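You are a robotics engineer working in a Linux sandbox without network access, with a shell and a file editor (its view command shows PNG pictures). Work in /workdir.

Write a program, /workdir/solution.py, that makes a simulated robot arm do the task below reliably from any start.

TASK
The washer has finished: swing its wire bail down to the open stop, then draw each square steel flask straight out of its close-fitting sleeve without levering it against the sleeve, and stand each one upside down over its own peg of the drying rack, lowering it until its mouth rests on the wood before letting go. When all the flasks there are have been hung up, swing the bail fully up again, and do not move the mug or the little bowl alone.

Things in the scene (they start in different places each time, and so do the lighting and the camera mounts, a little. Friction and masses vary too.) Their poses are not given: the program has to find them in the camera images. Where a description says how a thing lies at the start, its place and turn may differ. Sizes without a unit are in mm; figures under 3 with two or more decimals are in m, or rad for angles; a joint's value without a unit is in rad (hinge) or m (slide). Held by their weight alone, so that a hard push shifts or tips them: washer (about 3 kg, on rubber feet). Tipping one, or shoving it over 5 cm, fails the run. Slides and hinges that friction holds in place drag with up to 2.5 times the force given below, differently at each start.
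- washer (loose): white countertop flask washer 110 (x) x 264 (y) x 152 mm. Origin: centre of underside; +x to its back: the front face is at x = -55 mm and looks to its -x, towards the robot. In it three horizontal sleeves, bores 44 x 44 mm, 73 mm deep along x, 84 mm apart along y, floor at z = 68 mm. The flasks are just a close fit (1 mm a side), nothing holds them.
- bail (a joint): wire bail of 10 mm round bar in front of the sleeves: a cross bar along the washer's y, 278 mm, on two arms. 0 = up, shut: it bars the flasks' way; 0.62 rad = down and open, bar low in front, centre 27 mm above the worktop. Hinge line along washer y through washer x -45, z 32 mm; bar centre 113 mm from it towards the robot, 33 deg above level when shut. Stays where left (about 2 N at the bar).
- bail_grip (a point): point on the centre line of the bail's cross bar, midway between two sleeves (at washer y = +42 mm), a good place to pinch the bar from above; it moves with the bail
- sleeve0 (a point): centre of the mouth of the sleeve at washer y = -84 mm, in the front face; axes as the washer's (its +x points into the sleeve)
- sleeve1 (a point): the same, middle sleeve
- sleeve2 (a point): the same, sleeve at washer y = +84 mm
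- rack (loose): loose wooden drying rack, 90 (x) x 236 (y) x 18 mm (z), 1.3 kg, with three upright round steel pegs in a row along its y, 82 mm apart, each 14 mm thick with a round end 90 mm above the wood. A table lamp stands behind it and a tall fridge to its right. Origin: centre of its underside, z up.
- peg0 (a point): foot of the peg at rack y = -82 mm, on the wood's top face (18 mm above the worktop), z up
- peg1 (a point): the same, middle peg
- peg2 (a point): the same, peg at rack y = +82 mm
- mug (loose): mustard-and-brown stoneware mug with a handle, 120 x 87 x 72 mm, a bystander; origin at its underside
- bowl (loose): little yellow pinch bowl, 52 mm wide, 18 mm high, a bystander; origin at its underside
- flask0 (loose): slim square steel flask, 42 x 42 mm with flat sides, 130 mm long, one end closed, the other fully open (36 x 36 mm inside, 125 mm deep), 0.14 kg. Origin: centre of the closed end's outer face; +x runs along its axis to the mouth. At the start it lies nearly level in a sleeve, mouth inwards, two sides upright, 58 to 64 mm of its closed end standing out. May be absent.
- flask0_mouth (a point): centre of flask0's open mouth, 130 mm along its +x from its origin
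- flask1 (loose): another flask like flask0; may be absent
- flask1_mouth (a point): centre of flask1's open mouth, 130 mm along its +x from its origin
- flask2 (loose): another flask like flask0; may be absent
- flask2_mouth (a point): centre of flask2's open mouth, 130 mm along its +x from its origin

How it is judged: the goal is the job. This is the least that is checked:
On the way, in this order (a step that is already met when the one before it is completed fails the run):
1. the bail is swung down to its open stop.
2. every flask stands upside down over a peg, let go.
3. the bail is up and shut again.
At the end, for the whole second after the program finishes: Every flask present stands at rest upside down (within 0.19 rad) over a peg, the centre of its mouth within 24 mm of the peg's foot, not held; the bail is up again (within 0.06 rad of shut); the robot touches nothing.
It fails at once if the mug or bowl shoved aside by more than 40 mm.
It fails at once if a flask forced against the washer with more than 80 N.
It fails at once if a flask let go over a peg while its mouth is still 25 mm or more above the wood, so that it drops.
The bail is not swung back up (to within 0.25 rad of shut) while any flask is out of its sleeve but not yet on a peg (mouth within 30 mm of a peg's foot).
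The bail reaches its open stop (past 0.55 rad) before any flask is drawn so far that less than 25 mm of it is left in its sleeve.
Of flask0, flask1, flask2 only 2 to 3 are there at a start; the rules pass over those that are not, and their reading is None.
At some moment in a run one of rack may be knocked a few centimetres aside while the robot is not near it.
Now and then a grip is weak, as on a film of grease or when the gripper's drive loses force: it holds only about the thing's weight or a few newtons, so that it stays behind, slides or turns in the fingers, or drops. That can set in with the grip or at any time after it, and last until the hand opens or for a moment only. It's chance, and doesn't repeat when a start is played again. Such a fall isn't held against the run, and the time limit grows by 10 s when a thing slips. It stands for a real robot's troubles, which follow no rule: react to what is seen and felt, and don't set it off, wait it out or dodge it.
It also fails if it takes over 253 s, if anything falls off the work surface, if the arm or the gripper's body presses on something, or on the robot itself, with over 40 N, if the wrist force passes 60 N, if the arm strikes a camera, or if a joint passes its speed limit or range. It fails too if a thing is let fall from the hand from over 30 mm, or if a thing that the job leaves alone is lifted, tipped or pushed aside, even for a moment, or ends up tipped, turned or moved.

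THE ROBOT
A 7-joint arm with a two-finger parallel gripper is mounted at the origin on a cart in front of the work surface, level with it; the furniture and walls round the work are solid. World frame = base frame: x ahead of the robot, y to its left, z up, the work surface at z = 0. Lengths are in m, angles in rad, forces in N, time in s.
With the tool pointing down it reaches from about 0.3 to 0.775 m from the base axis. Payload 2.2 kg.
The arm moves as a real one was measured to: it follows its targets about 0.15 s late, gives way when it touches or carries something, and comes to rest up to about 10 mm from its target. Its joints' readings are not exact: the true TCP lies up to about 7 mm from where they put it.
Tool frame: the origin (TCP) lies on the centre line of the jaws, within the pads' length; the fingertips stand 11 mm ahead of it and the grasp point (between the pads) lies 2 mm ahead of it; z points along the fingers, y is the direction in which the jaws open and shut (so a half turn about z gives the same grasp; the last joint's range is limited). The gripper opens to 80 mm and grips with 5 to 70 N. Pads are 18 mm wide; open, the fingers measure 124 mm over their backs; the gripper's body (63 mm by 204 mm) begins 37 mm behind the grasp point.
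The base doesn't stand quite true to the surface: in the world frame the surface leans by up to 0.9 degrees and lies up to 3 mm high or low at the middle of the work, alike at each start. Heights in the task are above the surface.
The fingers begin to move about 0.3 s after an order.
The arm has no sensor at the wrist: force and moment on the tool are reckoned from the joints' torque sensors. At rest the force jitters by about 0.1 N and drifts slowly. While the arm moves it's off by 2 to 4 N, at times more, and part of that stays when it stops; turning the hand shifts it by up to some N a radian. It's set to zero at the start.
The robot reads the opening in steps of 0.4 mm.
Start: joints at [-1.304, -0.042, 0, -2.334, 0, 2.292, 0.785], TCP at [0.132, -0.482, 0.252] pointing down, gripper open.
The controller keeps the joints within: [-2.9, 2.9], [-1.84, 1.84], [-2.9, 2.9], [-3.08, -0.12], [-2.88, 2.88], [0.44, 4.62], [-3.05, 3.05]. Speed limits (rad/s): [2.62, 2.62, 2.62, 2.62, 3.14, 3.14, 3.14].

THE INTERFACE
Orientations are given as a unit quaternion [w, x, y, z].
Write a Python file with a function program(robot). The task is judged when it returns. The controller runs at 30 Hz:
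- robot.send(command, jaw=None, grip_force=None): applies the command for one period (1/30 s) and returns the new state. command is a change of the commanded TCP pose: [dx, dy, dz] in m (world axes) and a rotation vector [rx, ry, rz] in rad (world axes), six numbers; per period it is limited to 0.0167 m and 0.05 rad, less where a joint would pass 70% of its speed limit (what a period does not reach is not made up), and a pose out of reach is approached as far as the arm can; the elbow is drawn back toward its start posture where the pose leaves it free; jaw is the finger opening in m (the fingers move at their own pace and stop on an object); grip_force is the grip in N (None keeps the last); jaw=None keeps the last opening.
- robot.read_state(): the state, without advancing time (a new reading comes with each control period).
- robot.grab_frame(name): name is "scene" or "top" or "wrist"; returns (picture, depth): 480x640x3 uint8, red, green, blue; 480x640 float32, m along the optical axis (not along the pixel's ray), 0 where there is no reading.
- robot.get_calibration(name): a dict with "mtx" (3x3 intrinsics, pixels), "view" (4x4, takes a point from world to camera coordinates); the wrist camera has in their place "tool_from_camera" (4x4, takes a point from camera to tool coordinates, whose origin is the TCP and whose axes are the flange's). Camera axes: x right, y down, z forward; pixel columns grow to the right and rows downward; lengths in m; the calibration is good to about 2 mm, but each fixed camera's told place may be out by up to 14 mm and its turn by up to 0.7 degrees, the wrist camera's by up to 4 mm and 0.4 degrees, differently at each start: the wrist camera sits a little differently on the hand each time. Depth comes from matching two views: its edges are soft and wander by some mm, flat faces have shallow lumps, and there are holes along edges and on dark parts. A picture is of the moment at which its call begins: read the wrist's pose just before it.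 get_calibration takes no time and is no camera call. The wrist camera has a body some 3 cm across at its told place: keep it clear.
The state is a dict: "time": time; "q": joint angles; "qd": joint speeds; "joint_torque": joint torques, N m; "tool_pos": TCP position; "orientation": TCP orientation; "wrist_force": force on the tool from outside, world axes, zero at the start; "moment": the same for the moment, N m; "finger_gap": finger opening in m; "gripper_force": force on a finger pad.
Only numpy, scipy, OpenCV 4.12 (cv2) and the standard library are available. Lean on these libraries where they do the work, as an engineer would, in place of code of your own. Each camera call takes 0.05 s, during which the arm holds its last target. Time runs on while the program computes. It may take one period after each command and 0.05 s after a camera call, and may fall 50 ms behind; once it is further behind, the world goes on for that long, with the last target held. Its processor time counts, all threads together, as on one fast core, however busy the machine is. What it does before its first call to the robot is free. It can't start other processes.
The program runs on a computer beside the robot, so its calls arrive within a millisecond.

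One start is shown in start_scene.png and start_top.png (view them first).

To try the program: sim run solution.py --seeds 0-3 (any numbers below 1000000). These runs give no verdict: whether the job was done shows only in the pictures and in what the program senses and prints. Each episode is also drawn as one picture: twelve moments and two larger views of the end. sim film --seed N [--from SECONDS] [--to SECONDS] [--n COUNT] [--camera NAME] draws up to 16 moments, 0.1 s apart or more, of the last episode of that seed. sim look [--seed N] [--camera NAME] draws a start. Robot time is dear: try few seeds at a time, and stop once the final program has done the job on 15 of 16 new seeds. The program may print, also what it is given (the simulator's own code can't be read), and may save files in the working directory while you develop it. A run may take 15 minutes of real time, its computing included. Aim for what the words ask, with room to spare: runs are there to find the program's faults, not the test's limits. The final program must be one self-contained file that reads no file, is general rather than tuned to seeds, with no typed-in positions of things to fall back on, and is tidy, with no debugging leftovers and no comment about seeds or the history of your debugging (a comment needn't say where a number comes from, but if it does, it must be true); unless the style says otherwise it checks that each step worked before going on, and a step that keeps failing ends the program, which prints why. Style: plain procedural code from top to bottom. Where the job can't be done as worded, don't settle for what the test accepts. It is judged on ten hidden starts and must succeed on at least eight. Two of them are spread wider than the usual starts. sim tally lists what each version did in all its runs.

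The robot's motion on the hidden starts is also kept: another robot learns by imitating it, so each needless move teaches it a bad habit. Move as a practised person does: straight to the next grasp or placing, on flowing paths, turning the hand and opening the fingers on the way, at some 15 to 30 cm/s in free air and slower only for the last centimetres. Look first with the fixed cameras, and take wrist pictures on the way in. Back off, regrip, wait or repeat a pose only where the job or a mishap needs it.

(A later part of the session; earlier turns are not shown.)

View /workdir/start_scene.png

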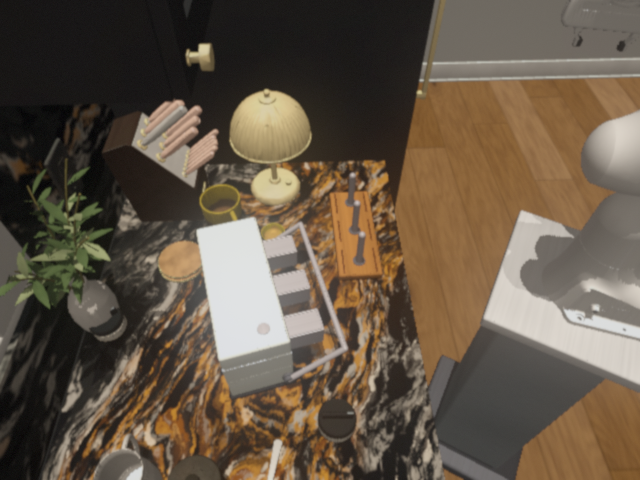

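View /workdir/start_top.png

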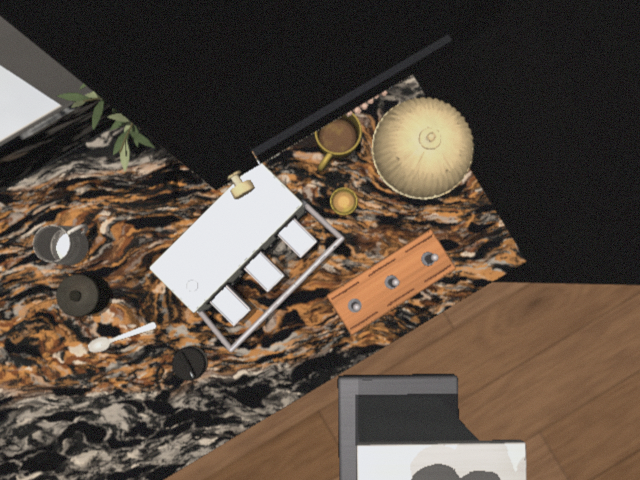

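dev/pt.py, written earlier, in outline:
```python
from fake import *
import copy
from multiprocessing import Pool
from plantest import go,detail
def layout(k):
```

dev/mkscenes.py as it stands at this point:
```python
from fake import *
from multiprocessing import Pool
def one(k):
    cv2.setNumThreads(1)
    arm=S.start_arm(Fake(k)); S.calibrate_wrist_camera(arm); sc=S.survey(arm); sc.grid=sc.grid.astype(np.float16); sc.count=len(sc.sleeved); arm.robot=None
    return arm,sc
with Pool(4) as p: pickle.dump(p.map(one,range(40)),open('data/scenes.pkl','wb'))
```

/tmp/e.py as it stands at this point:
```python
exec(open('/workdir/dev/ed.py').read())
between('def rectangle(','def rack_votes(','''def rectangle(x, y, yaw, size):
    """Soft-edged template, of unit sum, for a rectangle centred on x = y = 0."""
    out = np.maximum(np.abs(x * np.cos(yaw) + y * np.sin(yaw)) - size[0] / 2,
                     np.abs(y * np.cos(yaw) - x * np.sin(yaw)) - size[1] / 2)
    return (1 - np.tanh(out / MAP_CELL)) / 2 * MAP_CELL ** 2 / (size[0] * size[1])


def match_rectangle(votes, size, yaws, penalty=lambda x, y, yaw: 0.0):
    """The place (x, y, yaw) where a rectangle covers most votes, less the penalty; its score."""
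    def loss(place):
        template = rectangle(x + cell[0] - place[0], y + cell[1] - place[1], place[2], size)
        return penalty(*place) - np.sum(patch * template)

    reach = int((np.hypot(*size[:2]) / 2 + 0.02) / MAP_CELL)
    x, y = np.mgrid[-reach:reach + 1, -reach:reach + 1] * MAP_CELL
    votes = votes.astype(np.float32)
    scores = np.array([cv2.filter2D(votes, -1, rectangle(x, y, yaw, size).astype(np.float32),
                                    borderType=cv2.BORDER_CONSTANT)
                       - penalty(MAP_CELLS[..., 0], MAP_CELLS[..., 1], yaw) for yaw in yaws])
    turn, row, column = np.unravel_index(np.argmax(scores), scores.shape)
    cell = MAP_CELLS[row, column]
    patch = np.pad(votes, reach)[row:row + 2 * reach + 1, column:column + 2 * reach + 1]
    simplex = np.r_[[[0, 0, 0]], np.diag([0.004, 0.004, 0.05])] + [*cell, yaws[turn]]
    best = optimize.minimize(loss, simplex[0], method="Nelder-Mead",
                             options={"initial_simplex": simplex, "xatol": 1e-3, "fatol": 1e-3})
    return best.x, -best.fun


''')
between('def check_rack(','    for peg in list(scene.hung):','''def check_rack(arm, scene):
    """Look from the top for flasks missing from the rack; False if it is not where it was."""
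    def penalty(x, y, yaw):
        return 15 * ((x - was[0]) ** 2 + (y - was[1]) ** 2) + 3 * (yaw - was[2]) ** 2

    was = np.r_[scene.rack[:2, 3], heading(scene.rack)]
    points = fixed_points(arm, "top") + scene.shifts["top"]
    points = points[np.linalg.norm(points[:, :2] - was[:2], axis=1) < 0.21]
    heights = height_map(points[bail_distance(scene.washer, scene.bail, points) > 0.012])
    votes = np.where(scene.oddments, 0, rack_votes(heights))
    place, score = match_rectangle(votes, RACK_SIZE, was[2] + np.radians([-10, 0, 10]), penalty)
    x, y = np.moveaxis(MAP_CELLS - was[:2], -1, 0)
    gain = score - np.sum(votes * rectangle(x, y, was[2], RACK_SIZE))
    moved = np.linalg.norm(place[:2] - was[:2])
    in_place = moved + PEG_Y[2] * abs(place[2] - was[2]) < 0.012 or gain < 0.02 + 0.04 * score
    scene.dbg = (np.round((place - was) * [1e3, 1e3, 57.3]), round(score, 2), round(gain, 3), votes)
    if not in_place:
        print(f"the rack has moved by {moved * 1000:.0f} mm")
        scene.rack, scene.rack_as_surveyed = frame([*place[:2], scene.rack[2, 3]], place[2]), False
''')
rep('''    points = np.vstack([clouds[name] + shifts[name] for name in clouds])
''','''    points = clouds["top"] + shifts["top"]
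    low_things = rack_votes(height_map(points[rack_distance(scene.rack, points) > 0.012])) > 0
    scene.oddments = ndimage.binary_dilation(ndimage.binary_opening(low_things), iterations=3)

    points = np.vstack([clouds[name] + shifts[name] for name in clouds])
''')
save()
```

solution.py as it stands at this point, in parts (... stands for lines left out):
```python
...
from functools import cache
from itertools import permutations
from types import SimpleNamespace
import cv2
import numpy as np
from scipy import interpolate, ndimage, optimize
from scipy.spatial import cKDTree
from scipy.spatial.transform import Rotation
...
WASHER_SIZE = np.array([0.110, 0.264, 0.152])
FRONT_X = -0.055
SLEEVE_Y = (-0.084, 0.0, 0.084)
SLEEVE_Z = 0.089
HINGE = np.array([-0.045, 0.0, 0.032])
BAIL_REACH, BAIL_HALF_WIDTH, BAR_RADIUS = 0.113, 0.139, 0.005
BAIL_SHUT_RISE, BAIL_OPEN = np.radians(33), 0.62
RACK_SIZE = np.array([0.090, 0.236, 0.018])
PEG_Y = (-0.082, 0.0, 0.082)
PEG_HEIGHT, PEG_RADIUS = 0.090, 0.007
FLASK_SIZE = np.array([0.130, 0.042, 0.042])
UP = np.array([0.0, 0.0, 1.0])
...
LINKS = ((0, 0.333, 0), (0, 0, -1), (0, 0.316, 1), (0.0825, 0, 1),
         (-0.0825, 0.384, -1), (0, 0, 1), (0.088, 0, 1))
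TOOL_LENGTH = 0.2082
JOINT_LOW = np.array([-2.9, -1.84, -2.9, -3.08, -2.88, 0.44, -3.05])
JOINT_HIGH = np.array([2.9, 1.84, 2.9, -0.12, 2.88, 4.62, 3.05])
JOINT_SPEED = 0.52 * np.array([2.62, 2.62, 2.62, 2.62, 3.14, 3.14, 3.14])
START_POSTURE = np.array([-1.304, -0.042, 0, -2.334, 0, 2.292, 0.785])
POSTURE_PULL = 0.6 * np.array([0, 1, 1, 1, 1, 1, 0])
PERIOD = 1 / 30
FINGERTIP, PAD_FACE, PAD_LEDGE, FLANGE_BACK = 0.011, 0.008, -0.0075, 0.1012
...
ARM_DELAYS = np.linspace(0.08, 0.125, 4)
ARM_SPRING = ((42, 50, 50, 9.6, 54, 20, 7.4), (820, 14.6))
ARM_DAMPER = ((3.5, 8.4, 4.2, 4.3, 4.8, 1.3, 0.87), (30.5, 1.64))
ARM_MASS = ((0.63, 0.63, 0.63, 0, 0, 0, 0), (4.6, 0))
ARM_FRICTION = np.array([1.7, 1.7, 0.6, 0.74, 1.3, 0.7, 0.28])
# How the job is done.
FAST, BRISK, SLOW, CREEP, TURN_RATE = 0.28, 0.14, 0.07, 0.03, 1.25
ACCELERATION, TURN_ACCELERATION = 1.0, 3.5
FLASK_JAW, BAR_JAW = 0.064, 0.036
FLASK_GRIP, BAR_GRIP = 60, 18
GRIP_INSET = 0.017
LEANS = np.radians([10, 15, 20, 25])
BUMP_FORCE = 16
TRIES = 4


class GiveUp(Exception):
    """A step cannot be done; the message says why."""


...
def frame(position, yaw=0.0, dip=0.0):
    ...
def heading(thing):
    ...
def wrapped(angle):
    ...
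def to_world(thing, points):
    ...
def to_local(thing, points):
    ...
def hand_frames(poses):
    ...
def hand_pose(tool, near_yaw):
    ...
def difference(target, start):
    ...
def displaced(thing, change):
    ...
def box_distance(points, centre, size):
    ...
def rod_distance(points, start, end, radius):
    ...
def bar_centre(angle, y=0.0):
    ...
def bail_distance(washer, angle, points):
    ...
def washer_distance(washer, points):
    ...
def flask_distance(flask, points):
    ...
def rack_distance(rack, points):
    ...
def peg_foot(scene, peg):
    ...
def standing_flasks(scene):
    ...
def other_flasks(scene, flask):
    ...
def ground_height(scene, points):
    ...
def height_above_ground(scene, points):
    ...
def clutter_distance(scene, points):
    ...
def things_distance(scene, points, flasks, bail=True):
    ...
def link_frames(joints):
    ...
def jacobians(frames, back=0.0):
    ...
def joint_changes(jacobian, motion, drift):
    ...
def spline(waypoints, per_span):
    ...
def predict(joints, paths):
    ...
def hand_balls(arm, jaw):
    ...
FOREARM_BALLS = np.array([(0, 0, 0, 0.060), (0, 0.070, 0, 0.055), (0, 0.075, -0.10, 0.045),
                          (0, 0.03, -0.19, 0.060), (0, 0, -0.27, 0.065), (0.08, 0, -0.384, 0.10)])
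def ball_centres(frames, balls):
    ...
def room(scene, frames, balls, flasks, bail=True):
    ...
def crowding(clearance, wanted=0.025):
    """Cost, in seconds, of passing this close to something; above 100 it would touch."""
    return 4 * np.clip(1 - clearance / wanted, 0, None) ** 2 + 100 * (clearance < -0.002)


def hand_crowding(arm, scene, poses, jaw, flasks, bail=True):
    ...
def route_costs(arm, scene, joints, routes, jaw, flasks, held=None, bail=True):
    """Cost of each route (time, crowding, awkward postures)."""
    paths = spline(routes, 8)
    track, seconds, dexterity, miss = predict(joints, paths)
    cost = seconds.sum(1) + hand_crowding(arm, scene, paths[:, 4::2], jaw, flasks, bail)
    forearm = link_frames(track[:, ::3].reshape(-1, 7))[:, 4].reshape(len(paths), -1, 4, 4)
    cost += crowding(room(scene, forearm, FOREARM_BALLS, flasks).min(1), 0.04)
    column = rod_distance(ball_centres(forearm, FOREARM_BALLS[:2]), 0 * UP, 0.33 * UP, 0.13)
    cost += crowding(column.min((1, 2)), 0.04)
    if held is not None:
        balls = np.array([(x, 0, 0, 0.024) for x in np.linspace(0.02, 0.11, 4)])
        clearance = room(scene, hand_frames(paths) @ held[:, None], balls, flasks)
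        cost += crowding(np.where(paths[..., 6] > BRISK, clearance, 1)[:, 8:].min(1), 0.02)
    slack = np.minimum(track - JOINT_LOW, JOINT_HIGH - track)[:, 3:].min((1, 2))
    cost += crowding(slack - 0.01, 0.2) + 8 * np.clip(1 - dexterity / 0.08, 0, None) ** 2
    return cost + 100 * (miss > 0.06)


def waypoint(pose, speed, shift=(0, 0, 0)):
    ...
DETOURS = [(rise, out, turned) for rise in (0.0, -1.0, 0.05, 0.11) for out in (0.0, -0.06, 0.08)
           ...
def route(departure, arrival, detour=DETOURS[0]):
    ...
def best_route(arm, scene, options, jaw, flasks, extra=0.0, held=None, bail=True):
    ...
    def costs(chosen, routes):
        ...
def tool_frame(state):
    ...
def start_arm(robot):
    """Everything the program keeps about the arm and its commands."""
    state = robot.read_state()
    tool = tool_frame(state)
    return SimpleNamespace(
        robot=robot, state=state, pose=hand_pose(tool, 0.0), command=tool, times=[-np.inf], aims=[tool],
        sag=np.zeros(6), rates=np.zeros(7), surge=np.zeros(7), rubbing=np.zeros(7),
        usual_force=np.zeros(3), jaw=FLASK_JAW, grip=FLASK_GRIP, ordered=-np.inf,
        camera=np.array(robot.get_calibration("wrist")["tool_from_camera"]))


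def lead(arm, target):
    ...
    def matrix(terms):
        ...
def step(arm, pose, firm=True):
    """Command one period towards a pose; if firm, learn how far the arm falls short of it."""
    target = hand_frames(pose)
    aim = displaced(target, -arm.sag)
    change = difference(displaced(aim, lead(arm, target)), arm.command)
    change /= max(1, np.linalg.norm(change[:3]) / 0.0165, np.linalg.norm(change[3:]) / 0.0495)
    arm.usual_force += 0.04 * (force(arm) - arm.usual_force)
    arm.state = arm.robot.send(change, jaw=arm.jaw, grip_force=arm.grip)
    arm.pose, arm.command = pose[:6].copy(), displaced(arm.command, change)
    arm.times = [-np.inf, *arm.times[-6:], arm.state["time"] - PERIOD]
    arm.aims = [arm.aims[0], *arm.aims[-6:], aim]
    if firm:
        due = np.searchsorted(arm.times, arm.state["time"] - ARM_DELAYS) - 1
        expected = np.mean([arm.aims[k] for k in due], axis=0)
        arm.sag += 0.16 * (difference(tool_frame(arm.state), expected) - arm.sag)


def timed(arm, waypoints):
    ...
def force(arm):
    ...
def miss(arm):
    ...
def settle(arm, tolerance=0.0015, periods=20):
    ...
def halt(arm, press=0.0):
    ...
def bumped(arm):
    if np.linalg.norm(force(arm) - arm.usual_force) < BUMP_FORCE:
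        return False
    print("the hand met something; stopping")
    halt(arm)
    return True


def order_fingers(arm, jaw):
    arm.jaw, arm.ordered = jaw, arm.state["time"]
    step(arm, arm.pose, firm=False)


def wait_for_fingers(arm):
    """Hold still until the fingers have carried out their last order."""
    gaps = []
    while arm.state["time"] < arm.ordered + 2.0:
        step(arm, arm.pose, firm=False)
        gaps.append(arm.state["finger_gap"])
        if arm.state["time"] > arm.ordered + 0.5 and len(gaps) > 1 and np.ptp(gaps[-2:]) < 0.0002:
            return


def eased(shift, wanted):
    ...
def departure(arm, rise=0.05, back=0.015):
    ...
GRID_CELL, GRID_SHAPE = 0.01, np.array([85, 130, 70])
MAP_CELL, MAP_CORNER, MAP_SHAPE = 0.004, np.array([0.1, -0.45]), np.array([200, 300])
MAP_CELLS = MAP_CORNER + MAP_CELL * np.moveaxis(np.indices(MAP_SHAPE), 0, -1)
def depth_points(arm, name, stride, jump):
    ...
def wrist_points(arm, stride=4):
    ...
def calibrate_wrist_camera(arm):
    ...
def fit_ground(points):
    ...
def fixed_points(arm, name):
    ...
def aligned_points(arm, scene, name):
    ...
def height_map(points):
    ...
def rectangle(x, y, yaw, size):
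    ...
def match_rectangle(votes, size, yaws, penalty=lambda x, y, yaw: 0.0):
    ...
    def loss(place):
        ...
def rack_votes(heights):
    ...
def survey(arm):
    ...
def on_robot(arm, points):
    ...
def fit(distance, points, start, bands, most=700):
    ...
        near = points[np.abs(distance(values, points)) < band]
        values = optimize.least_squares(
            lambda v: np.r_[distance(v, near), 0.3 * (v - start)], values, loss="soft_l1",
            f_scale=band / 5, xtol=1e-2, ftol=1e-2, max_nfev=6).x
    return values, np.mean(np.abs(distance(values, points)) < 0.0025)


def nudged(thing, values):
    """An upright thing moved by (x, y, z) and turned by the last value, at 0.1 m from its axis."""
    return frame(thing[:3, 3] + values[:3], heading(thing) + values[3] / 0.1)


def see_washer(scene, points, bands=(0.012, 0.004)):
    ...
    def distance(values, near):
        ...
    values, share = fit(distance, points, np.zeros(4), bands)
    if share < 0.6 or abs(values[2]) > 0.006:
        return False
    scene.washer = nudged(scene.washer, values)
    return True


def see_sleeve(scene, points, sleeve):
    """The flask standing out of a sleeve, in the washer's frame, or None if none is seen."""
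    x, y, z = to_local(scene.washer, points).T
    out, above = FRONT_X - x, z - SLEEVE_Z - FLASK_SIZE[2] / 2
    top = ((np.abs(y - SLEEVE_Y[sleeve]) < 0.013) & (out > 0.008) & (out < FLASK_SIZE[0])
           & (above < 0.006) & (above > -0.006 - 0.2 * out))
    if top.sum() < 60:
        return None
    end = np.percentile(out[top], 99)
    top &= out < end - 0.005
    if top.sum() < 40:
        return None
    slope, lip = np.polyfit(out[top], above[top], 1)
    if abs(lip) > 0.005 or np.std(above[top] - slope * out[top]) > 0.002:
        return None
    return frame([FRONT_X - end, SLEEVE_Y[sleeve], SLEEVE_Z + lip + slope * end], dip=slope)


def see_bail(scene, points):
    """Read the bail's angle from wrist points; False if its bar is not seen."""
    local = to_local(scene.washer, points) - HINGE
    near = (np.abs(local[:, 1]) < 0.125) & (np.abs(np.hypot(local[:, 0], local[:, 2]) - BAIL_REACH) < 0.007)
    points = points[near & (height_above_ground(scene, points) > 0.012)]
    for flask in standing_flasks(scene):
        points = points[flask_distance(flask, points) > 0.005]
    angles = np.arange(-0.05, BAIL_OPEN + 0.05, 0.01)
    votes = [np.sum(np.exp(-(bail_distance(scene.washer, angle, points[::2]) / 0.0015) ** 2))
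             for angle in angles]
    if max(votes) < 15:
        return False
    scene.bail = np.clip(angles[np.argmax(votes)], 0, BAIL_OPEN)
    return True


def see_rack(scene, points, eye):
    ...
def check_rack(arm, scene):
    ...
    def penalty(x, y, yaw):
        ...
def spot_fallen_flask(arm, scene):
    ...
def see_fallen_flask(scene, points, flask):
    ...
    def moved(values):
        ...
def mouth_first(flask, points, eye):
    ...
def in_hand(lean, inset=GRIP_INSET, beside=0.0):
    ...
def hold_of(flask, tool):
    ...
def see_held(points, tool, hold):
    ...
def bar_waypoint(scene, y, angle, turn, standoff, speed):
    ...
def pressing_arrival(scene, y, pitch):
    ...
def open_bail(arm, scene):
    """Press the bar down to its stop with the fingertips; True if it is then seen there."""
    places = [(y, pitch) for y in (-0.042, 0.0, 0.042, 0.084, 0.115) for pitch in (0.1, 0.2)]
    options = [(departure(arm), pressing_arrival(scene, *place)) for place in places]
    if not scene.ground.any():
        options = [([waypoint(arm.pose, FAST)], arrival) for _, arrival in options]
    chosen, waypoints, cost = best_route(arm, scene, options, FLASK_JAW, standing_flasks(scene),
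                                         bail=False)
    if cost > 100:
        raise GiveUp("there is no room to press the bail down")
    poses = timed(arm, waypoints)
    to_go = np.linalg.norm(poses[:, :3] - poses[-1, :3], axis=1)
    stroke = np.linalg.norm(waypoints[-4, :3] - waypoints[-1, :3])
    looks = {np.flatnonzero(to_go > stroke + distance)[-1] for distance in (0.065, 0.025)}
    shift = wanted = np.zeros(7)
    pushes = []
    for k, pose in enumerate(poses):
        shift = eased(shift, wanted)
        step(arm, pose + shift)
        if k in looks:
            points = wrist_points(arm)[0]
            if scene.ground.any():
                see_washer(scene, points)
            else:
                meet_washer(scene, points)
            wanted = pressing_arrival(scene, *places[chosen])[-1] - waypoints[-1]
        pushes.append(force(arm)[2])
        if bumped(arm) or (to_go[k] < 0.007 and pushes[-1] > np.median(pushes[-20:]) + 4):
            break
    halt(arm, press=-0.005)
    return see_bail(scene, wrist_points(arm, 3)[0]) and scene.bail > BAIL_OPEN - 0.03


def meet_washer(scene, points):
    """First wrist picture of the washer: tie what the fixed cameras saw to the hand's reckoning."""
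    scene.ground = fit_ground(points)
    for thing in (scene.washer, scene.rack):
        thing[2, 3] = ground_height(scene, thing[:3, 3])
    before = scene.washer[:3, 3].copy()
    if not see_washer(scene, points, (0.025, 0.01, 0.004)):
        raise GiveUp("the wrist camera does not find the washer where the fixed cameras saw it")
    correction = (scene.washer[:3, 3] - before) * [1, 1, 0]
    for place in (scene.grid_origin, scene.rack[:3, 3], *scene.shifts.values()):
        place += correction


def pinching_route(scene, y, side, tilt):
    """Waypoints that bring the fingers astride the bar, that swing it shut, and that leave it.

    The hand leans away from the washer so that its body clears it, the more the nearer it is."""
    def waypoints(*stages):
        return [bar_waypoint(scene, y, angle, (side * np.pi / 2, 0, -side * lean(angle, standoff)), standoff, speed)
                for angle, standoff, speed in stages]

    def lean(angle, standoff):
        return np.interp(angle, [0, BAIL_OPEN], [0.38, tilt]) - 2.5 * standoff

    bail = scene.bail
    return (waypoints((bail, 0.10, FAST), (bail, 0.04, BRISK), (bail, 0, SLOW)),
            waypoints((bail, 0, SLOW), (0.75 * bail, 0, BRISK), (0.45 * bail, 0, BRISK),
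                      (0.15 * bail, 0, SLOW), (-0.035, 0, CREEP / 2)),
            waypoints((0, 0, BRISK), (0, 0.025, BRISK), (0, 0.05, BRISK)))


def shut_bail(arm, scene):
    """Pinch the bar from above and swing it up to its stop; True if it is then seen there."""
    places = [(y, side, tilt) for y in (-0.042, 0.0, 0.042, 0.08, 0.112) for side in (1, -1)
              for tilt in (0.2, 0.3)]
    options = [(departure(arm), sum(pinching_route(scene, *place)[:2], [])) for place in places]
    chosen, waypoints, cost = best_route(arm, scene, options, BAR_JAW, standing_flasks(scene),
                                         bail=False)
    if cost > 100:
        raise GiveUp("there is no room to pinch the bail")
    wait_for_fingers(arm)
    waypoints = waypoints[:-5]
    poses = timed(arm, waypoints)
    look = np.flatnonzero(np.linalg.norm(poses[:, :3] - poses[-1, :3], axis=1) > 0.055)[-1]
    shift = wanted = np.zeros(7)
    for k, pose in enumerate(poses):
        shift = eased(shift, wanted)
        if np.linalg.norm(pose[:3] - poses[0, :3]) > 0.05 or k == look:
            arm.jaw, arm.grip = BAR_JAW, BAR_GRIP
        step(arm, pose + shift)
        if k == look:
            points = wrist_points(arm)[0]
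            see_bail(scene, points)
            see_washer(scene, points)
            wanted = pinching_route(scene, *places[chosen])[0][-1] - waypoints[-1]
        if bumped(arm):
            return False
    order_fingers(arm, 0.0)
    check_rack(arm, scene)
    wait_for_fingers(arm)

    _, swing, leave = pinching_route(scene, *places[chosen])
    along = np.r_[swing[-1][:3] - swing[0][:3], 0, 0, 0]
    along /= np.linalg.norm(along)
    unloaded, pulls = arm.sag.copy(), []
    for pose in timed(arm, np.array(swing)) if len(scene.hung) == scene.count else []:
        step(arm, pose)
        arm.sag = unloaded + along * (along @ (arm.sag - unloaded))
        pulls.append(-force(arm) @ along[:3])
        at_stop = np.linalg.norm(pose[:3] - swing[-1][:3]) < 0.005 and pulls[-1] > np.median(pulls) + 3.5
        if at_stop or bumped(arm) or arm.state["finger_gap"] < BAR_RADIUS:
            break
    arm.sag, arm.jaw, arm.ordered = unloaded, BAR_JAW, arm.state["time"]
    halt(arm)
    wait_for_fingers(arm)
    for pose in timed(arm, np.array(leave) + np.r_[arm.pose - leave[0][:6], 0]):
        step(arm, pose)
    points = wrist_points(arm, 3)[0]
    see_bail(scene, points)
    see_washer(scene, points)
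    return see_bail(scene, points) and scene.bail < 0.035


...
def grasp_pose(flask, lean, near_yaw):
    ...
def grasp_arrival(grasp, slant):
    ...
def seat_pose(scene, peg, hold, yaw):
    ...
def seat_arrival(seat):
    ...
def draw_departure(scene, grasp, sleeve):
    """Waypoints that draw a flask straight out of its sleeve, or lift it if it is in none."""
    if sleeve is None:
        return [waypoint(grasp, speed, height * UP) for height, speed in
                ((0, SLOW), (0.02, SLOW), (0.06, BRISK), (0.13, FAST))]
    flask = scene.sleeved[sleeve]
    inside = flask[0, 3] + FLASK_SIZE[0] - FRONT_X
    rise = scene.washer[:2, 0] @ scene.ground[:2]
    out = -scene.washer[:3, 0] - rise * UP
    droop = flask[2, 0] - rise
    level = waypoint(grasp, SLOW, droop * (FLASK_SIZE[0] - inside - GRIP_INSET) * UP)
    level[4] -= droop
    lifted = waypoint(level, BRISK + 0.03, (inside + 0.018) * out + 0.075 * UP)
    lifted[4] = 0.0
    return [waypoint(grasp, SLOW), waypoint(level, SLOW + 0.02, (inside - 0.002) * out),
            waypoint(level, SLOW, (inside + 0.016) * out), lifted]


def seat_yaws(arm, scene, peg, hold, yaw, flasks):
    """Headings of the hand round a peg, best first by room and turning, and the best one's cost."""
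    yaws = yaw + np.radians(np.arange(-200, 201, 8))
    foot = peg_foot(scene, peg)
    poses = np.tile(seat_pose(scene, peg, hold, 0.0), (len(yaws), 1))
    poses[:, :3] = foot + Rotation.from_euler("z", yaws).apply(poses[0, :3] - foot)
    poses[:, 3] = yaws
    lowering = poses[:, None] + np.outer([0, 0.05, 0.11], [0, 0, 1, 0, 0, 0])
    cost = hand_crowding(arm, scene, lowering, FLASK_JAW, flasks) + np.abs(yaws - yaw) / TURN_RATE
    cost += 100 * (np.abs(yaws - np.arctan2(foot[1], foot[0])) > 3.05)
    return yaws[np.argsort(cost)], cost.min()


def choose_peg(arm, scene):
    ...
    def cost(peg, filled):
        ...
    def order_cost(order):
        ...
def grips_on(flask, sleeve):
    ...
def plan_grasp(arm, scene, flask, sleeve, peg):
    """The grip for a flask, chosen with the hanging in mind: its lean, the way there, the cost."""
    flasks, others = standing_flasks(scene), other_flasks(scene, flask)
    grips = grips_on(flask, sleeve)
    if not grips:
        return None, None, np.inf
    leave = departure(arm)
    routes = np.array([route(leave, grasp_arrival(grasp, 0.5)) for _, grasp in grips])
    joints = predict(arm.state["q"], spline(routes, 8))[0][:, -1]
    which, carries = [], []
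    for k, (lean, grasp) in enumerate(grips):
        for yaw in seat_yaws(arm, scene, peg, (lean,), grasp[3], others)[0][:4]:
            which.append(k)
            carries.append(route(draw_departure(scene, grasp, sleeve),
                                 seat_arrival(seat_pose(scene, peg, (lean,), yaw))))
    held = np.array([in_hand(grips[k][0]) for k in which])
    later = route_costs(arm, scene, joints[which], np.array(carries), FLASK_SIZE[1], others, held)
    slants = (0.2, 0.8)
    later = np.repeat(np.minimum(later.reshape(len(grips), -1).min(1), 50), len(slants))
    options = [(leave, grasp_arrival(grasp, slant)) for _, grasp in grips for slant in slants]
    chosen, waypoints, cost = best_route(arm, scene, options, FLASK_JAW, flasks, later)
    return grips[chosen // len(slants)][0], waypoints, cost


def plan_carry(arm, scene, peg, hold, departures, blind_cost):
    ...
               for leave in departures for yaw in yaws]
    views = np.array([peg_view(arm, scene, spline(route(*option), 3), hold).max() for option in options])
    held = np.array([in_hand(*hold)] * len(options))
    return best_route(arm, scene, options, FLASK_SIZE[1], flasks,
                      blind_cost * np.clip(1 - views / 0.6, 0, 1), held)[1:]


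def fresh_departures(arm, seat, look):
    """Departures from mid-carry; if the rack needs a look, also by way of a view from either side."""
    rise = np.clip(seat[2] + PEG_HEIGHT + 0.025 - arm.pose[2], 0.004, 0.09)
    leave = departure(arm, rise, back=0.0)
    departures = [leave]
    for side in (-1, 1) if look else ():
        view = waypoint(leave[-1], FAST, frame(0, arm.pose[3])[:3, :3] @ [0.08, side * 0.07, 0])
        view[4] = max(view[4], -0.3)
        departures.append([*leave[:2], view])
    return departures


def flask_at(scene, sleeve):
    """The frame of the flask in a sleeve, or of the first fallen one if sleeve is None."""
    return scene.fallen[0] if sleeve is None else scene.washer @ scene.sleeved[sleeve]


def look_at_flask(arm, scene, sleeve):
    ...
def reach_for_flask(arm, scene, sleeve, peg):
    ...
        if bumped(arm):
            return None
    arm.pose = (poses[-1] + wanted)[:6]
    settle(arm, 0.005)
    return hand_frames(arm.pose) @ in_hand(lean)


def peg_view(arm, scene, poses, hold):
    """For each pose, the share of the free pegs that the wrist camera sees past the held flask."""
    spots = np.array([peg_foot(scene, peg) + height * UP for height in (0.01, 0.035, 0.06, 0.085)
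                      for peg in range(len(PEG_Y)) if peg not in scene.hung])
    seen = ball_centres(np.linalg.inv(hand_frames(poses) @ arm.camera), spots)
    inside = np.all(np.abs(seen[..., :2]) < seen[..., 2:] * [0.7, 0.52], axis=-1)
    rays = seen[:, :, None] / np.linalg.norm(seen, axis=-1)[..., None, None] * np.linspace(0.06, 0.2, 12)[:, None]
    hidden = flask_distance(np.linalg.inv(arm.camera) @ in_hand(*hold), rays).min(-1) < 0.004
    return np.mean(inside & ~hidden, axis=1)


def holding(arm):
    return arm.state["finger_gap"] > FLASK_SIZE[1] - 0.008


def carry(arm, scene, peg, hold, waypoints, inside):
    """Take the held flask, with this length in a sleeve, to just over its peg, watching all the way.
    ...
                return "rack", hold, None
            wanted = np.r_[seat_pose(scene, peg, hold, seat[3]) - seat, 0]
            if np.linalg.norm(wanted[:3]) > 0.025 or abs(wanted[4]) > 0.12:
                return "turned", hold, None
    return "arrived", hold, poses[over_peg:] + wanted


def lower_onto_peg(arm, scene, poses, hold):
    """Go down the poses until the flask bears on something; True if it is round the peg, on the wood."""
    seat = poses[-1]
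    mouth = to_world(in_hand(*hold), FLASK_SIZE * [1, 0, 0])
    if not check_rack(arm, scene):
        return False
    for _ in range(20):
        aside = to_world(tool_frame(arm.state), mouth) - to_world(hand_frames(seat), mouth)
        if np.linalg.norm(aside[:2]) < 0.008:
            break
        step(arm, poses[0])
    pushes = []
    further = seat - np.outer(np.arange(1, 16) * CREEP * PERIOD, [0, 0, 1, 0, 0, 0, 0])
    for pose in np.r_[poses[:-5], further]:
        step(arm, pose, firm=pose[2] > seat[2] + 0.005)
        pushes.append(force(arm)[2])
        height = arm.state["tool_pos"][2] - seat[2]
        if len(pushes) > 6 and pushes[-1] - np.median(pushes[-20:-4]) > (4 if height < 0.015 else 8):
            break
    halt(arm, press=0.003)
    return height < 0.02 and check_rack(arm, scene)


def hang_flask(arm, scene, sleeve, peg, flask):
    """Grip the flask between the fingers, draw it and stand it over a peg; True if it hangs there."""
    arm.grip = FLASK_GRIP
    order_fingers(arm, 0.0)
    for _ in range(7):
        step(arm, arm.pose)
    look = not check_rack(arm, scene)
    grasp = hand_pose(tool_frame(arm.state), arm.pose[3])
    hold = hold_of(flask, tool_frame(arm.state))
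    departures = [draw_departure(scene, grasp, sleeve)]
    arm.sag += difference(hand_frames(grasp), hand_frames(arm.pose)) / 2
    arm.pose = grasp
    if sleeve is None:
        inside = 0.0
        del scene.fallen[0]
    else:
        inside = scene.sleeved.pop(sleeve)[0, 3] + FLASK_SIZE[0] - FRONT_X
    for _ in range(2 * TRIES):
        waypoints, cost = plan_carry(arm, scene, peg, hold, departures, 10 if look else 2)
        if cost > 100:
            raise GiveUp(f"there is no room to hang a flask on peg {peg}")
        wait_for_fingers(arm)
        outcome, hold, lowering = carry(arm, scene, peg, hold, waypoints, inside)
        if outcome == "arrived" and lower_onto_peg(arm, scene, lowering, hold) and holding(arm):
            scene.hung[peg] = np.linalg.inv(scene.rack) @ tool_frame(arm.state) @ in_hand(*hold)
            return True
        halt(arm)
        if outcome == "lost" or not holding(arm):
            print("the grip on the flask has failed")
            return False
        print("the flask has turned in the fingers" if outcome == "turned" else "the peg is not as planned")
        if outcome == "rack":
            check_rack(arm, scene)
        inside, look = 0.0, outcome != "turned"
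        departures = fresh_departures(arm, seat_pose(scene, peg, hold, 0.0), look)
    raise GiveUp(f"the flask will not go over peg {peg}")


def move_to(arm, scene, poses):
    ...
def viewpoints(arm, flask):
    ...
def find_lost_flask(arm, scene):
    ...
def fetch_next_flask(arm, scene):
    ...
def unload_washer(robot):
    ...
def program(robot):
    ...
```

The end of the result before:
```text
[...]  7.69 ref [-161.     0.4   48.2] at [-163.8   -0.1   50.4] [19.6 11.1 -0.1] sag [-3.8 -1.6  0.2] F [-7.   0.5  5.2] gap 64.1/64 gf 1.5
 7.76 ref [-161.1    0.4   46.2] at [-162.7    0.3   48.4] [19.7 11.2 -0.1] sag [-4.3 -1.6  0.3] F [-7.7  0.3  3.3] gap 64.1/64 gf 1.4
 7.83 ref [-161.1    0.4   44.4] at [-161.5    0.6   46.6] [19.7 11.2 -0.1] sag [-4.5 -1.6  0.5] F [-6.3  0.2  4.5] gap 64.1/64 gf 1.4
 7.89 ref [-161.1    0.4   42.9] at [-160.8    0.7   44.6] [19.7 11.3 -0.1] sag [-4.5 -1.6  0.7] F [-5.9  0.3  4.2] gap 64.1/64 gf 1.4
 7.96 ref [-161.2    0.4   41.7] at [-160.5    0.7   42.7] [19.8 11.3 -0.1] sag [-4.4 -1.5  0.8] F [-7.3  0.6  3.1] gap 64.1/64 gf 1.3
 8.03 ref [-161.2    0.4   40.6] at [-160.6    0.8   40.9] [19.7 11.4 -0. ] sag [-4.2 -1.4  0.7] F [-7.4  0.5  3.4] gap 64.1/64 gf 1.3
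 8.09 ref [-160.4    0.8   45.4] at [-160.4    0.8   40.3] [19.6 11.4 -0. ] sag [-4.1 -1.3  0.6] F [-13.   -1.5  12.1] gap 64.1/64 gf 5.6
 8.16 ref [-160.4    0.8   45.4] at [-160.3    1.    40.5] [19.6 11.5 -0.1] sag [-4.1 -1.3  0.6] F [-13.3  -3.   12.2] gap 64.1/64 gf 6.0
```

```bash
cd /workdir && cat > /tmp/e.py <<'E'
exec(open('/workdir/dev/ed.py').read())
# crowding
rep('''    """Cost, in seconds, of passing this close to something; above 100 it would touch."""
    return 4 * np.clip(1 - clearance / wanted, 0, None) ** 2 + 100 * (clearance < -0.002)''',
'''    """Cost, in seconds, of passing this close to something."""
    overlap = np.clip(-clearance / 0.006, 0, 2)
    return 4 * np.clip(1 - clearance / wanted, 0, 1) ** 2 + BLOCKED * overlap ** 2''')
rep('BUMP_FORCE = 16\n','BUMP_FORCE = 15\nBLOCKED = 100\n')
rep('cost > 100','cost > BLOCKED'); rep('100 * (miss > 0.06)','BLOCKED * (miss > 0.06)'); rep('cost += 100 * (np.abs(yaws','cost += BLOCKED * (np.abs(yaws')
rep('.min(1), 50), len(slants))','.min(1), BLOCKED / 2), len(slants))')
# bump
rep('usual_force=np.zeros(3), jaw','usual_force=np.zeros(3), jolts=[0.0], jaw')
rep('''    arm.pose, arm.command = pose[:6]''','''    arm.jolts = [arm.jolts[-1], np.linalg.norm(force(arm) - arm.usual_force)]
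    arm.pose, arm.command = pose[:6]''')
rep('if np.linalg.norm(force(arm) - arm.usual_force) < BUMP_FORCE:','if np.mean(arm.jolts) < BUMP_FORCE:')
# washer on the ground
between('def nudged(','def see_sleeve(','''def standing(ground, x, y, yaw):
    """Frame of a thing that stands at this place on the plane z = ax + by + c."""
    return displaced(frame([x, y, ground @ [x, y, 1]], yaw), np.array([0, 0, 0, ground[1], -ground[0], 0]))


def see_washer(scene, points, bands=(0.012, 0.004)):
    """Refine the washer's place, and the surface it stands on, from wrist points."""
    def moved(values):
        return standing(ground, *(start + values / [1, 1, 0.1]))

    def distance(values, near):
        washer = moved(values)
        return np.min([washer_distance(washer, near), bail_distance(washer, scene.bail, near)]
                      + [flask_distance(washer @ f, near) for f in scene.sleeved.values()], axis=0)

    start = np.r_[scene.washer[:2, 3], heading(scene.washer)]
    points = points[np.linalg.norm(points[:, :2] - start[:2], axis=1) < 0.33]
    low = np.abs(height_above_ground(scene, points)) < 0.008
    ground = fit_ground(points[low]) if low.sum() > 2000 else scene.ground
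    values, share = fit(distance, points[height_above_ground(scene, points) > 0.02], np.zeros(3), bands)
    if share > 0.6:
        scene.washer = moved(values)
    return share > 0.6


''')
rep('''    rise = scene.washer[:2, 0] @ scene.ground[:2]
    out = -scene.washer[:3, 0] - rise * UP
    droop = flask[2, 0] - rise
''','''    out, droop = -scene.washer[:3, 0], flask[2, 0]
''')
rep('''    for thing in (scene.washer, scene.rack):
        thing[2, 3] = ground_height(scene, thing[:3, 3])
''','''    scene.rack[2, 3] = ground_height(scene, scene.rack[:3, 3])
''')
rep('''    points = points[np.linalg.norm(points[:, :2] - was[:2], axis=1) < 0.21]
    heights = height_map(points[bail_distance(scene.washer, scene.bail, points) > 0.012])
''','''    points = points[np.linalg.norm(points[:, :2] - was[:2], axis=1) < 0.21]
    heights = height_map(points[bail_distance(scene.washer, scene.bail, points) > 0.014])
''')
rep("    scene.dbg = (np.round((place - was) * [1e3, 1e3, 57.3]), round(score, 2), round(gain, 3), votes)\n","")
rep('def check_rack(arm, scene):','def check_rack(arm, scene, tolerance=0.014):')
rep('abs(place[2] - was[2]) < 0.012 or','abs(place[2] - was[2]) < tolerance or')
# swing
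between('def pinching_route(','def shut_bail(','''def pinching_route(scene, y, side, tilt):
    """Waypoints that bring the fingers astride the bar, that swing it shut, and that leave it.

    The hand leans away from the washer so that its body clears it, the more the nearer it is.
    As the bar turns between the pads it rolls along them, and the hand allows for that."""
    def stage(angle, standoff, speed):
        lean = np.interp(angle, [0, BAIL_OPEN], [0.38, tilt]) - 2.5 * standoff
        rolled = 1.2 * BAR_RADIUS * (scene.bail - angle)
        turn = (side * np.pi / 2, 0, -side * lean)
        return bar_waypoint(scene, y, angle, turn, standoff + rolled - 0.001, speed)

    bail = scene.bail
    return ([stage(bail, 0.10, FAST), stage(bail, 0.04, BRISK), stage(bail, 0, SLOW)],
            [stage(bail, 0, SLOW), stage(0.75 * bail, 0, BRISK), stage(0.45 * bail, 0, BRISK),
             stage(0.15 * bail, 0, SLOW), stage(-0.025, 0, CREEP)],
            [stage(0, 0, BRISK), stage(0, 0.025, BRISK), stage(0, 0.05, BRISK)])


def swing_bar(arm, waypoints):
    """Take the pinched bar along the waypoints, giving way across its path, until it is at its stop."""
    poses = timed(arm, waypoints)
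    along = np.r_[poses[-1, :3] - poses[0, :3], 0, 0, 0]
    along /= np.linalg.norm(along)
    unloaded, pulls = arm.sag.copy(), []
    for pose in np.pad(poses, [(0, 25), (0, 0)], "edge"):
        step(arm, pose)
        arm.sag = unloaded + along * (along @ (arm.sag - unloaded))
        pulls.append(-force(arm) @ along[:3])
        to_go = (poses[-1, :3] - arm.state["tool_pos"]) @ along[:3]
        stopped = to_go < 0.0015 or (to_go < 0.004 and pulls[-1] > np.median(pulls) + 4)
        if stopped or bumped(arm) or arm.state["finger_gap"] < BAR_RADIUS:
            break
    arm.sag = unloaded


''')
between("    along = np.r_[swing[-1][:3]","    halt(arm)\n    wait_for_fingers(arm)\n    for pose in timed(arm, np.array(leave)",'''    if len(scene.hung) == scene.count:
        swing_bar(arm, np.array(swing))
    arm.jaw, arm.ordered = BAR_JAW, arm.state["time"]
''')
rep("scene.bail < 0.035","scene.bail < 0.03")
rep("angles = np.arange(-0.05, BAIL_OPEN + 0.05, 0.01)","angles = np.arange(-0.05, BAIL_OPEN + 0.05, 0.01)")
# departures from mid-carry
between('def fresh_departures(','def flask_at(','''def fresh_departures(arm, seat, look):
    """Departures from mid-carry; if the rack needs a look, also by way of a view from either side."""
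    leave = departure(arm, np.clip(seat[2] + PEG_HEIGHT + 0.005 - arm.pose[2], 0.004, 0.095), back=0.0)
    if not look:
        return [leave]
    views = [waypoint(leave[-1], FAST, frame(0, arm.pose[3])[:3, :3] @ [0.08, side, 0.02])
             for side in (-0.07, 0.07)]
    for view in views:
        view[4] = max(view[4], -0.3)
    return [[*leave, last] for last in (leave[-1], *views)]


''')
# seat check
rep('''    if not check_rack(arm, scene):
        return False
    for _ in range(20):''','''    for _ in range(20):''')
rep('''    return height < 0.02 and check_rack(arm, scene)
''','''    return height < 0.02 and not peg_outside(arm, scene, hold) and check_rack(arm, scene, 0.022)
''')
rep('def lower_onto_peg(','''def peg_outside(arm, scene, hold):
    """Whether the wrist camera shows a peg close beside the lowered flask."""
    points, tool = wrist_points(arm)
    flask = tool @ in_hand(*hold)
    points = points[box_distance(to_local(flask, points), [0.085, 0, 0], [0.06, 0.06, 0.06]) < 0.02]
    flasks = [flask, *standing_flasks(scene)]
    return np.sum(np.min([flask_distance(other, points) for other in flasks], axis=0) > 0.007) > 150


def lower_onto_peg(''')
rep('''        if outcome == "rack":
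            check_rack(arm, scene)
''','''        if outcome != "turned":
            check_rack(arm, scene)
''')
# peg view
between('def peg_view(','def holding(','''def peg_view(arm, scene, poses, hold=None):
    """For each pose, the share of the free pegs that the wrist camera sees past fingers and flask."""
    spots = np.array([peg_foot(scene, peg) + height * UP for height in (0.01, 0.035, 0.06, 0.085)
                      for peg in range(len(PEG_Y)) if peg not in scene.hung])
    seen = ball_centres(np.linalg.inv(hand_frames(poses) @ arm.camera), spots)
    across, down = seen[..., 0] / seen[..., 2], seen[..., 1] / seen[..., 2]
    visible = (seen[..., 2] > 0) & (np.abs(across) < 0.7) & (down > -0.52) & (down < 0.28)
    if hold is not None:
        sights = seen / np.linalg.norm(seen, axis=-1, keepdims=True)
        rays = sights[:, :, None] * np.linspace(0.06, 0.2, 12)[:, None]
        visible &= flask_distance(np.linalg.inv(arm.camera) @ in_hand(*hold), rays).min(-1) > 0.004
    return np.mean(visible, axis=1)


''')
save()
E
python3 /tmp/e.py; cat > dev/t8.py <<'E'
from pt import *
def run(k):
    cv2.setNumThreads(1); arm,sc=layout(k); out=[k]
    places = [(y, pitch) for y in (-0.042, 0.0, 0.042, 0.084, 0.115) for pitch in (0.1, 0.2)]
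    c,way,cost=S.best_route(arm,sc,[([S.waypoint(arm.pose,S.FAST)],S.pressing_arrival(sc,*p)) for p in places],.064,S.standing_flasks(sc),bail=False)
    P=S.timed(arm,way); v=S.peg_view(arm,sc,P); out.append('in %.2f @%.1f-%.1f/%.1f z%.2f'%(v.max(),v.argmax()/30,(len(v)-v[::-1].argmax())/30,len(v)/30,P[v.argmax(),2])); go(arm,way); sc.bail=.62
    while sc.sleeved:
        peg=S.choose_peg(arm,sc); sl=min(sc.sleeved); fl=sc.washer@sc.sleeved[sl]
        lean,way,cost=S.plan_grasp(arm,sc,fl,sl,peg); v=S.peg_view(arm,sc,S.timed(arm,way)); go(arm,way)
        leave=S.draw_departure(sc,arm.pose,sl); del sc.sleeved[sl]; hold=np.array([lean,S.GRIP_INSET,0])
        way,c2=S.plan_carry(arm,sc,peg,hold,[leave],2); P=S.timed(arm,way); v2=S.peg_view(arm,sc,P[:-50],hold); go(arm,way); out.append('| %.2f %.2f'%(v.max(),v2.max()))
        sc.hung[peg]=np.linalg.inv(sc.rack)@S.hand_frames(arm.pose)@S.in_hand(lean)
    return ' '.join(map(str,out))
with Pool(4) as p: print('\n'.join(p.map(run,range(40),1)))
E
export OMP_NUM_THREADS=1; python3 dev/mkscenes.py; python3 dev/t8.py
```

```text
0 in 1.00 @2.5-3.0/5.4 z0.25 | 0.00 0.67 | 1.00 0.50 | 1.00 1.00
1 in 0.58 @2.6-2.7/5.5 z0.24 | 0.25 0.67 | 1.00 1.00
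2 in 1.00 @2.4-2.6/5.5 z0.23 | 0.00 0.67 | 1.00 0.50
3 in 1.00 @2.4-2.4/5.4 z0.22 | 0.00 0.42 | 1.00 0.88 | 1.00 1.00
4 in 0.33 @2.8-2.9/5.3 z0.21 | 0.17 0.42 | 1.00 1.00 | 1.00 1.00
5 in 0.92 @2.6-2.7/5.6 z0.22 | 0.08 0.50 | 1.00 1.00
6 in 0.75 @2.5-2.6/5.3 z0.22 | 0.08 0.67 | 1.00 1.00 | 1.00 1.00
7 in 0.83 @1.9-1.9/5.4 z0.27 | 0.08 0.58 | 1.00 1.00 | 1.00 1.00
8 in 1.00 @2.2-2.5/5.6 z0.22 | 0.00 0.50 | 1.00 1.00
9 in 1.00 @2.3-2.5/5.4 z0.26 | 0.00 0.67 | 1.00 1.00 | 1.00 1.00
10 in 0.25 @2.0-2.1/5.3 z0.26 | 0.17 0.33 | 0.25 0.00
11 in 1.00 @2.4-2.6/5.4 z0.22 | 0.00 0.50 | 1.00 0.88 | 1.00 1.00
12 in 1.00 @2.5-2.7/5.6 z0.23 | 0.08 0.00 | 1.00 1.00
13 in 1.00 @2.2-2.8/5.4 z0.26 | 0.00 0.33 | 1.00 0.12
14 in 0.92 @2.7-2.7/5.2 z0.21 | 0.42 0.67 | 0.38 0.75 | 1.00 1.00
15 in 1.00 @2.7-2.9/5.6 z0.24 | 0.00 0.58 | 1.00 0.50
16 in 0.67 @2.3-2.4/5.1 z0.22 | 0.08 0.83 | 1.00 1.00 | 1.00 1.00
17 in 0.67 @2.1-2.2/5.5 z0.27 | 0.17 0.67 | 1.00 1.00 | 1.00 1.00
18 in 1.00 @2.2-2.5/5.4 z0.22 | 0.00 0.42 | 1.00 1.00 | 1.00 1.00
19 in 0.33 @2.1-2.1/5.3 z0.26 | 0.17 0.50 | 1.00 1.00 | 1.00 1.00
20 in 1.00 @2.3-2.8/5.4 z0.22 | 0.00 0.67 | 1.00 1.00
21 in 1.00 @2.4-2.8/5.4 z0.22 | 0.00 0.67 | 1.00 0.88
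22 in 1.00 @2.1-2.5/5.4 z0.22 | 0.00 0.92 | 1.00 1.00
23 in 1.00 @2.2-2.6/5.4 z0.22 | 0.00 0.25 | 1.00 0.50 | 1.00 1.00
24 in 1.00 @2.3-2.9/5.5 z0.22 | 0.00 0.42 | 1.00 0.50 | 1.00 1.00
25 in 0.75 @2.3-2.3/5.4 z0.23 | 0.00 0.67 | 1.00 1.00
26 in 0.92 @2.3-2.4/5.2 z0.23 | 0.00 0.50 | 1.00 1.00
27 in 1.00 @2.1-2.6/5.5 z0.22 | 0.00 0.25 | 1.00 0.75 | 1.00 1.00
28 in 0.83 @2.6-2.6/5.4 z0.24 | 0.00 0.67 | 1.00 1.00
29 in 1.00 @2.4-2.8/5.5 z0.22 | 0.00 0.58 | 1.00 0.50
30 in 1.00 @2.0-2.2/5.4 z0.22 | 0.00 0.33 | 1.00 1.00
31 in 0.92 @2.3-2.4/5.4 z0.22 | 0.00 1.00 | 1.00 1.00
32 in 1.00 @2.2-2.8/5.5 z0.22 | 0.00 0.67 | 1.00 0.50 | 1.00 1.00
33 in 0.50 @2.6-2.7/5.3 z0.22 | 0.08 0.67 | 1.00 1.00 | 1.00 1.00
34 in 0.58 @2.4-2.7/5.5 z0.22 | 0.00 1.00 | 1.00 1.00 | 1.00 1.00
35 in 0.67 @2.3-2.4/5.2 z0.22 | 0.25 0.92 | 1.00 1.00 | 1.00 1.00
36 in 0.83 @2.2-2.3/5.2 z0.23 | 0.17 0.92 | 1.00 1.00
37 in 1.00 @2.4-2.6/5.4 z0.25 | 0.00 0.42 | 1.00 0.50 | 1.00 1.00
38 in 0.67 @2.3-2.4/5.3 z0.25 | 0.17 0.67 | 1.00 1.00 | 1.00 1.00
39 in 0.75 @2.4-2.5/5.4 z0.24 | 0.00 0.58 | 1.00 1.00
```

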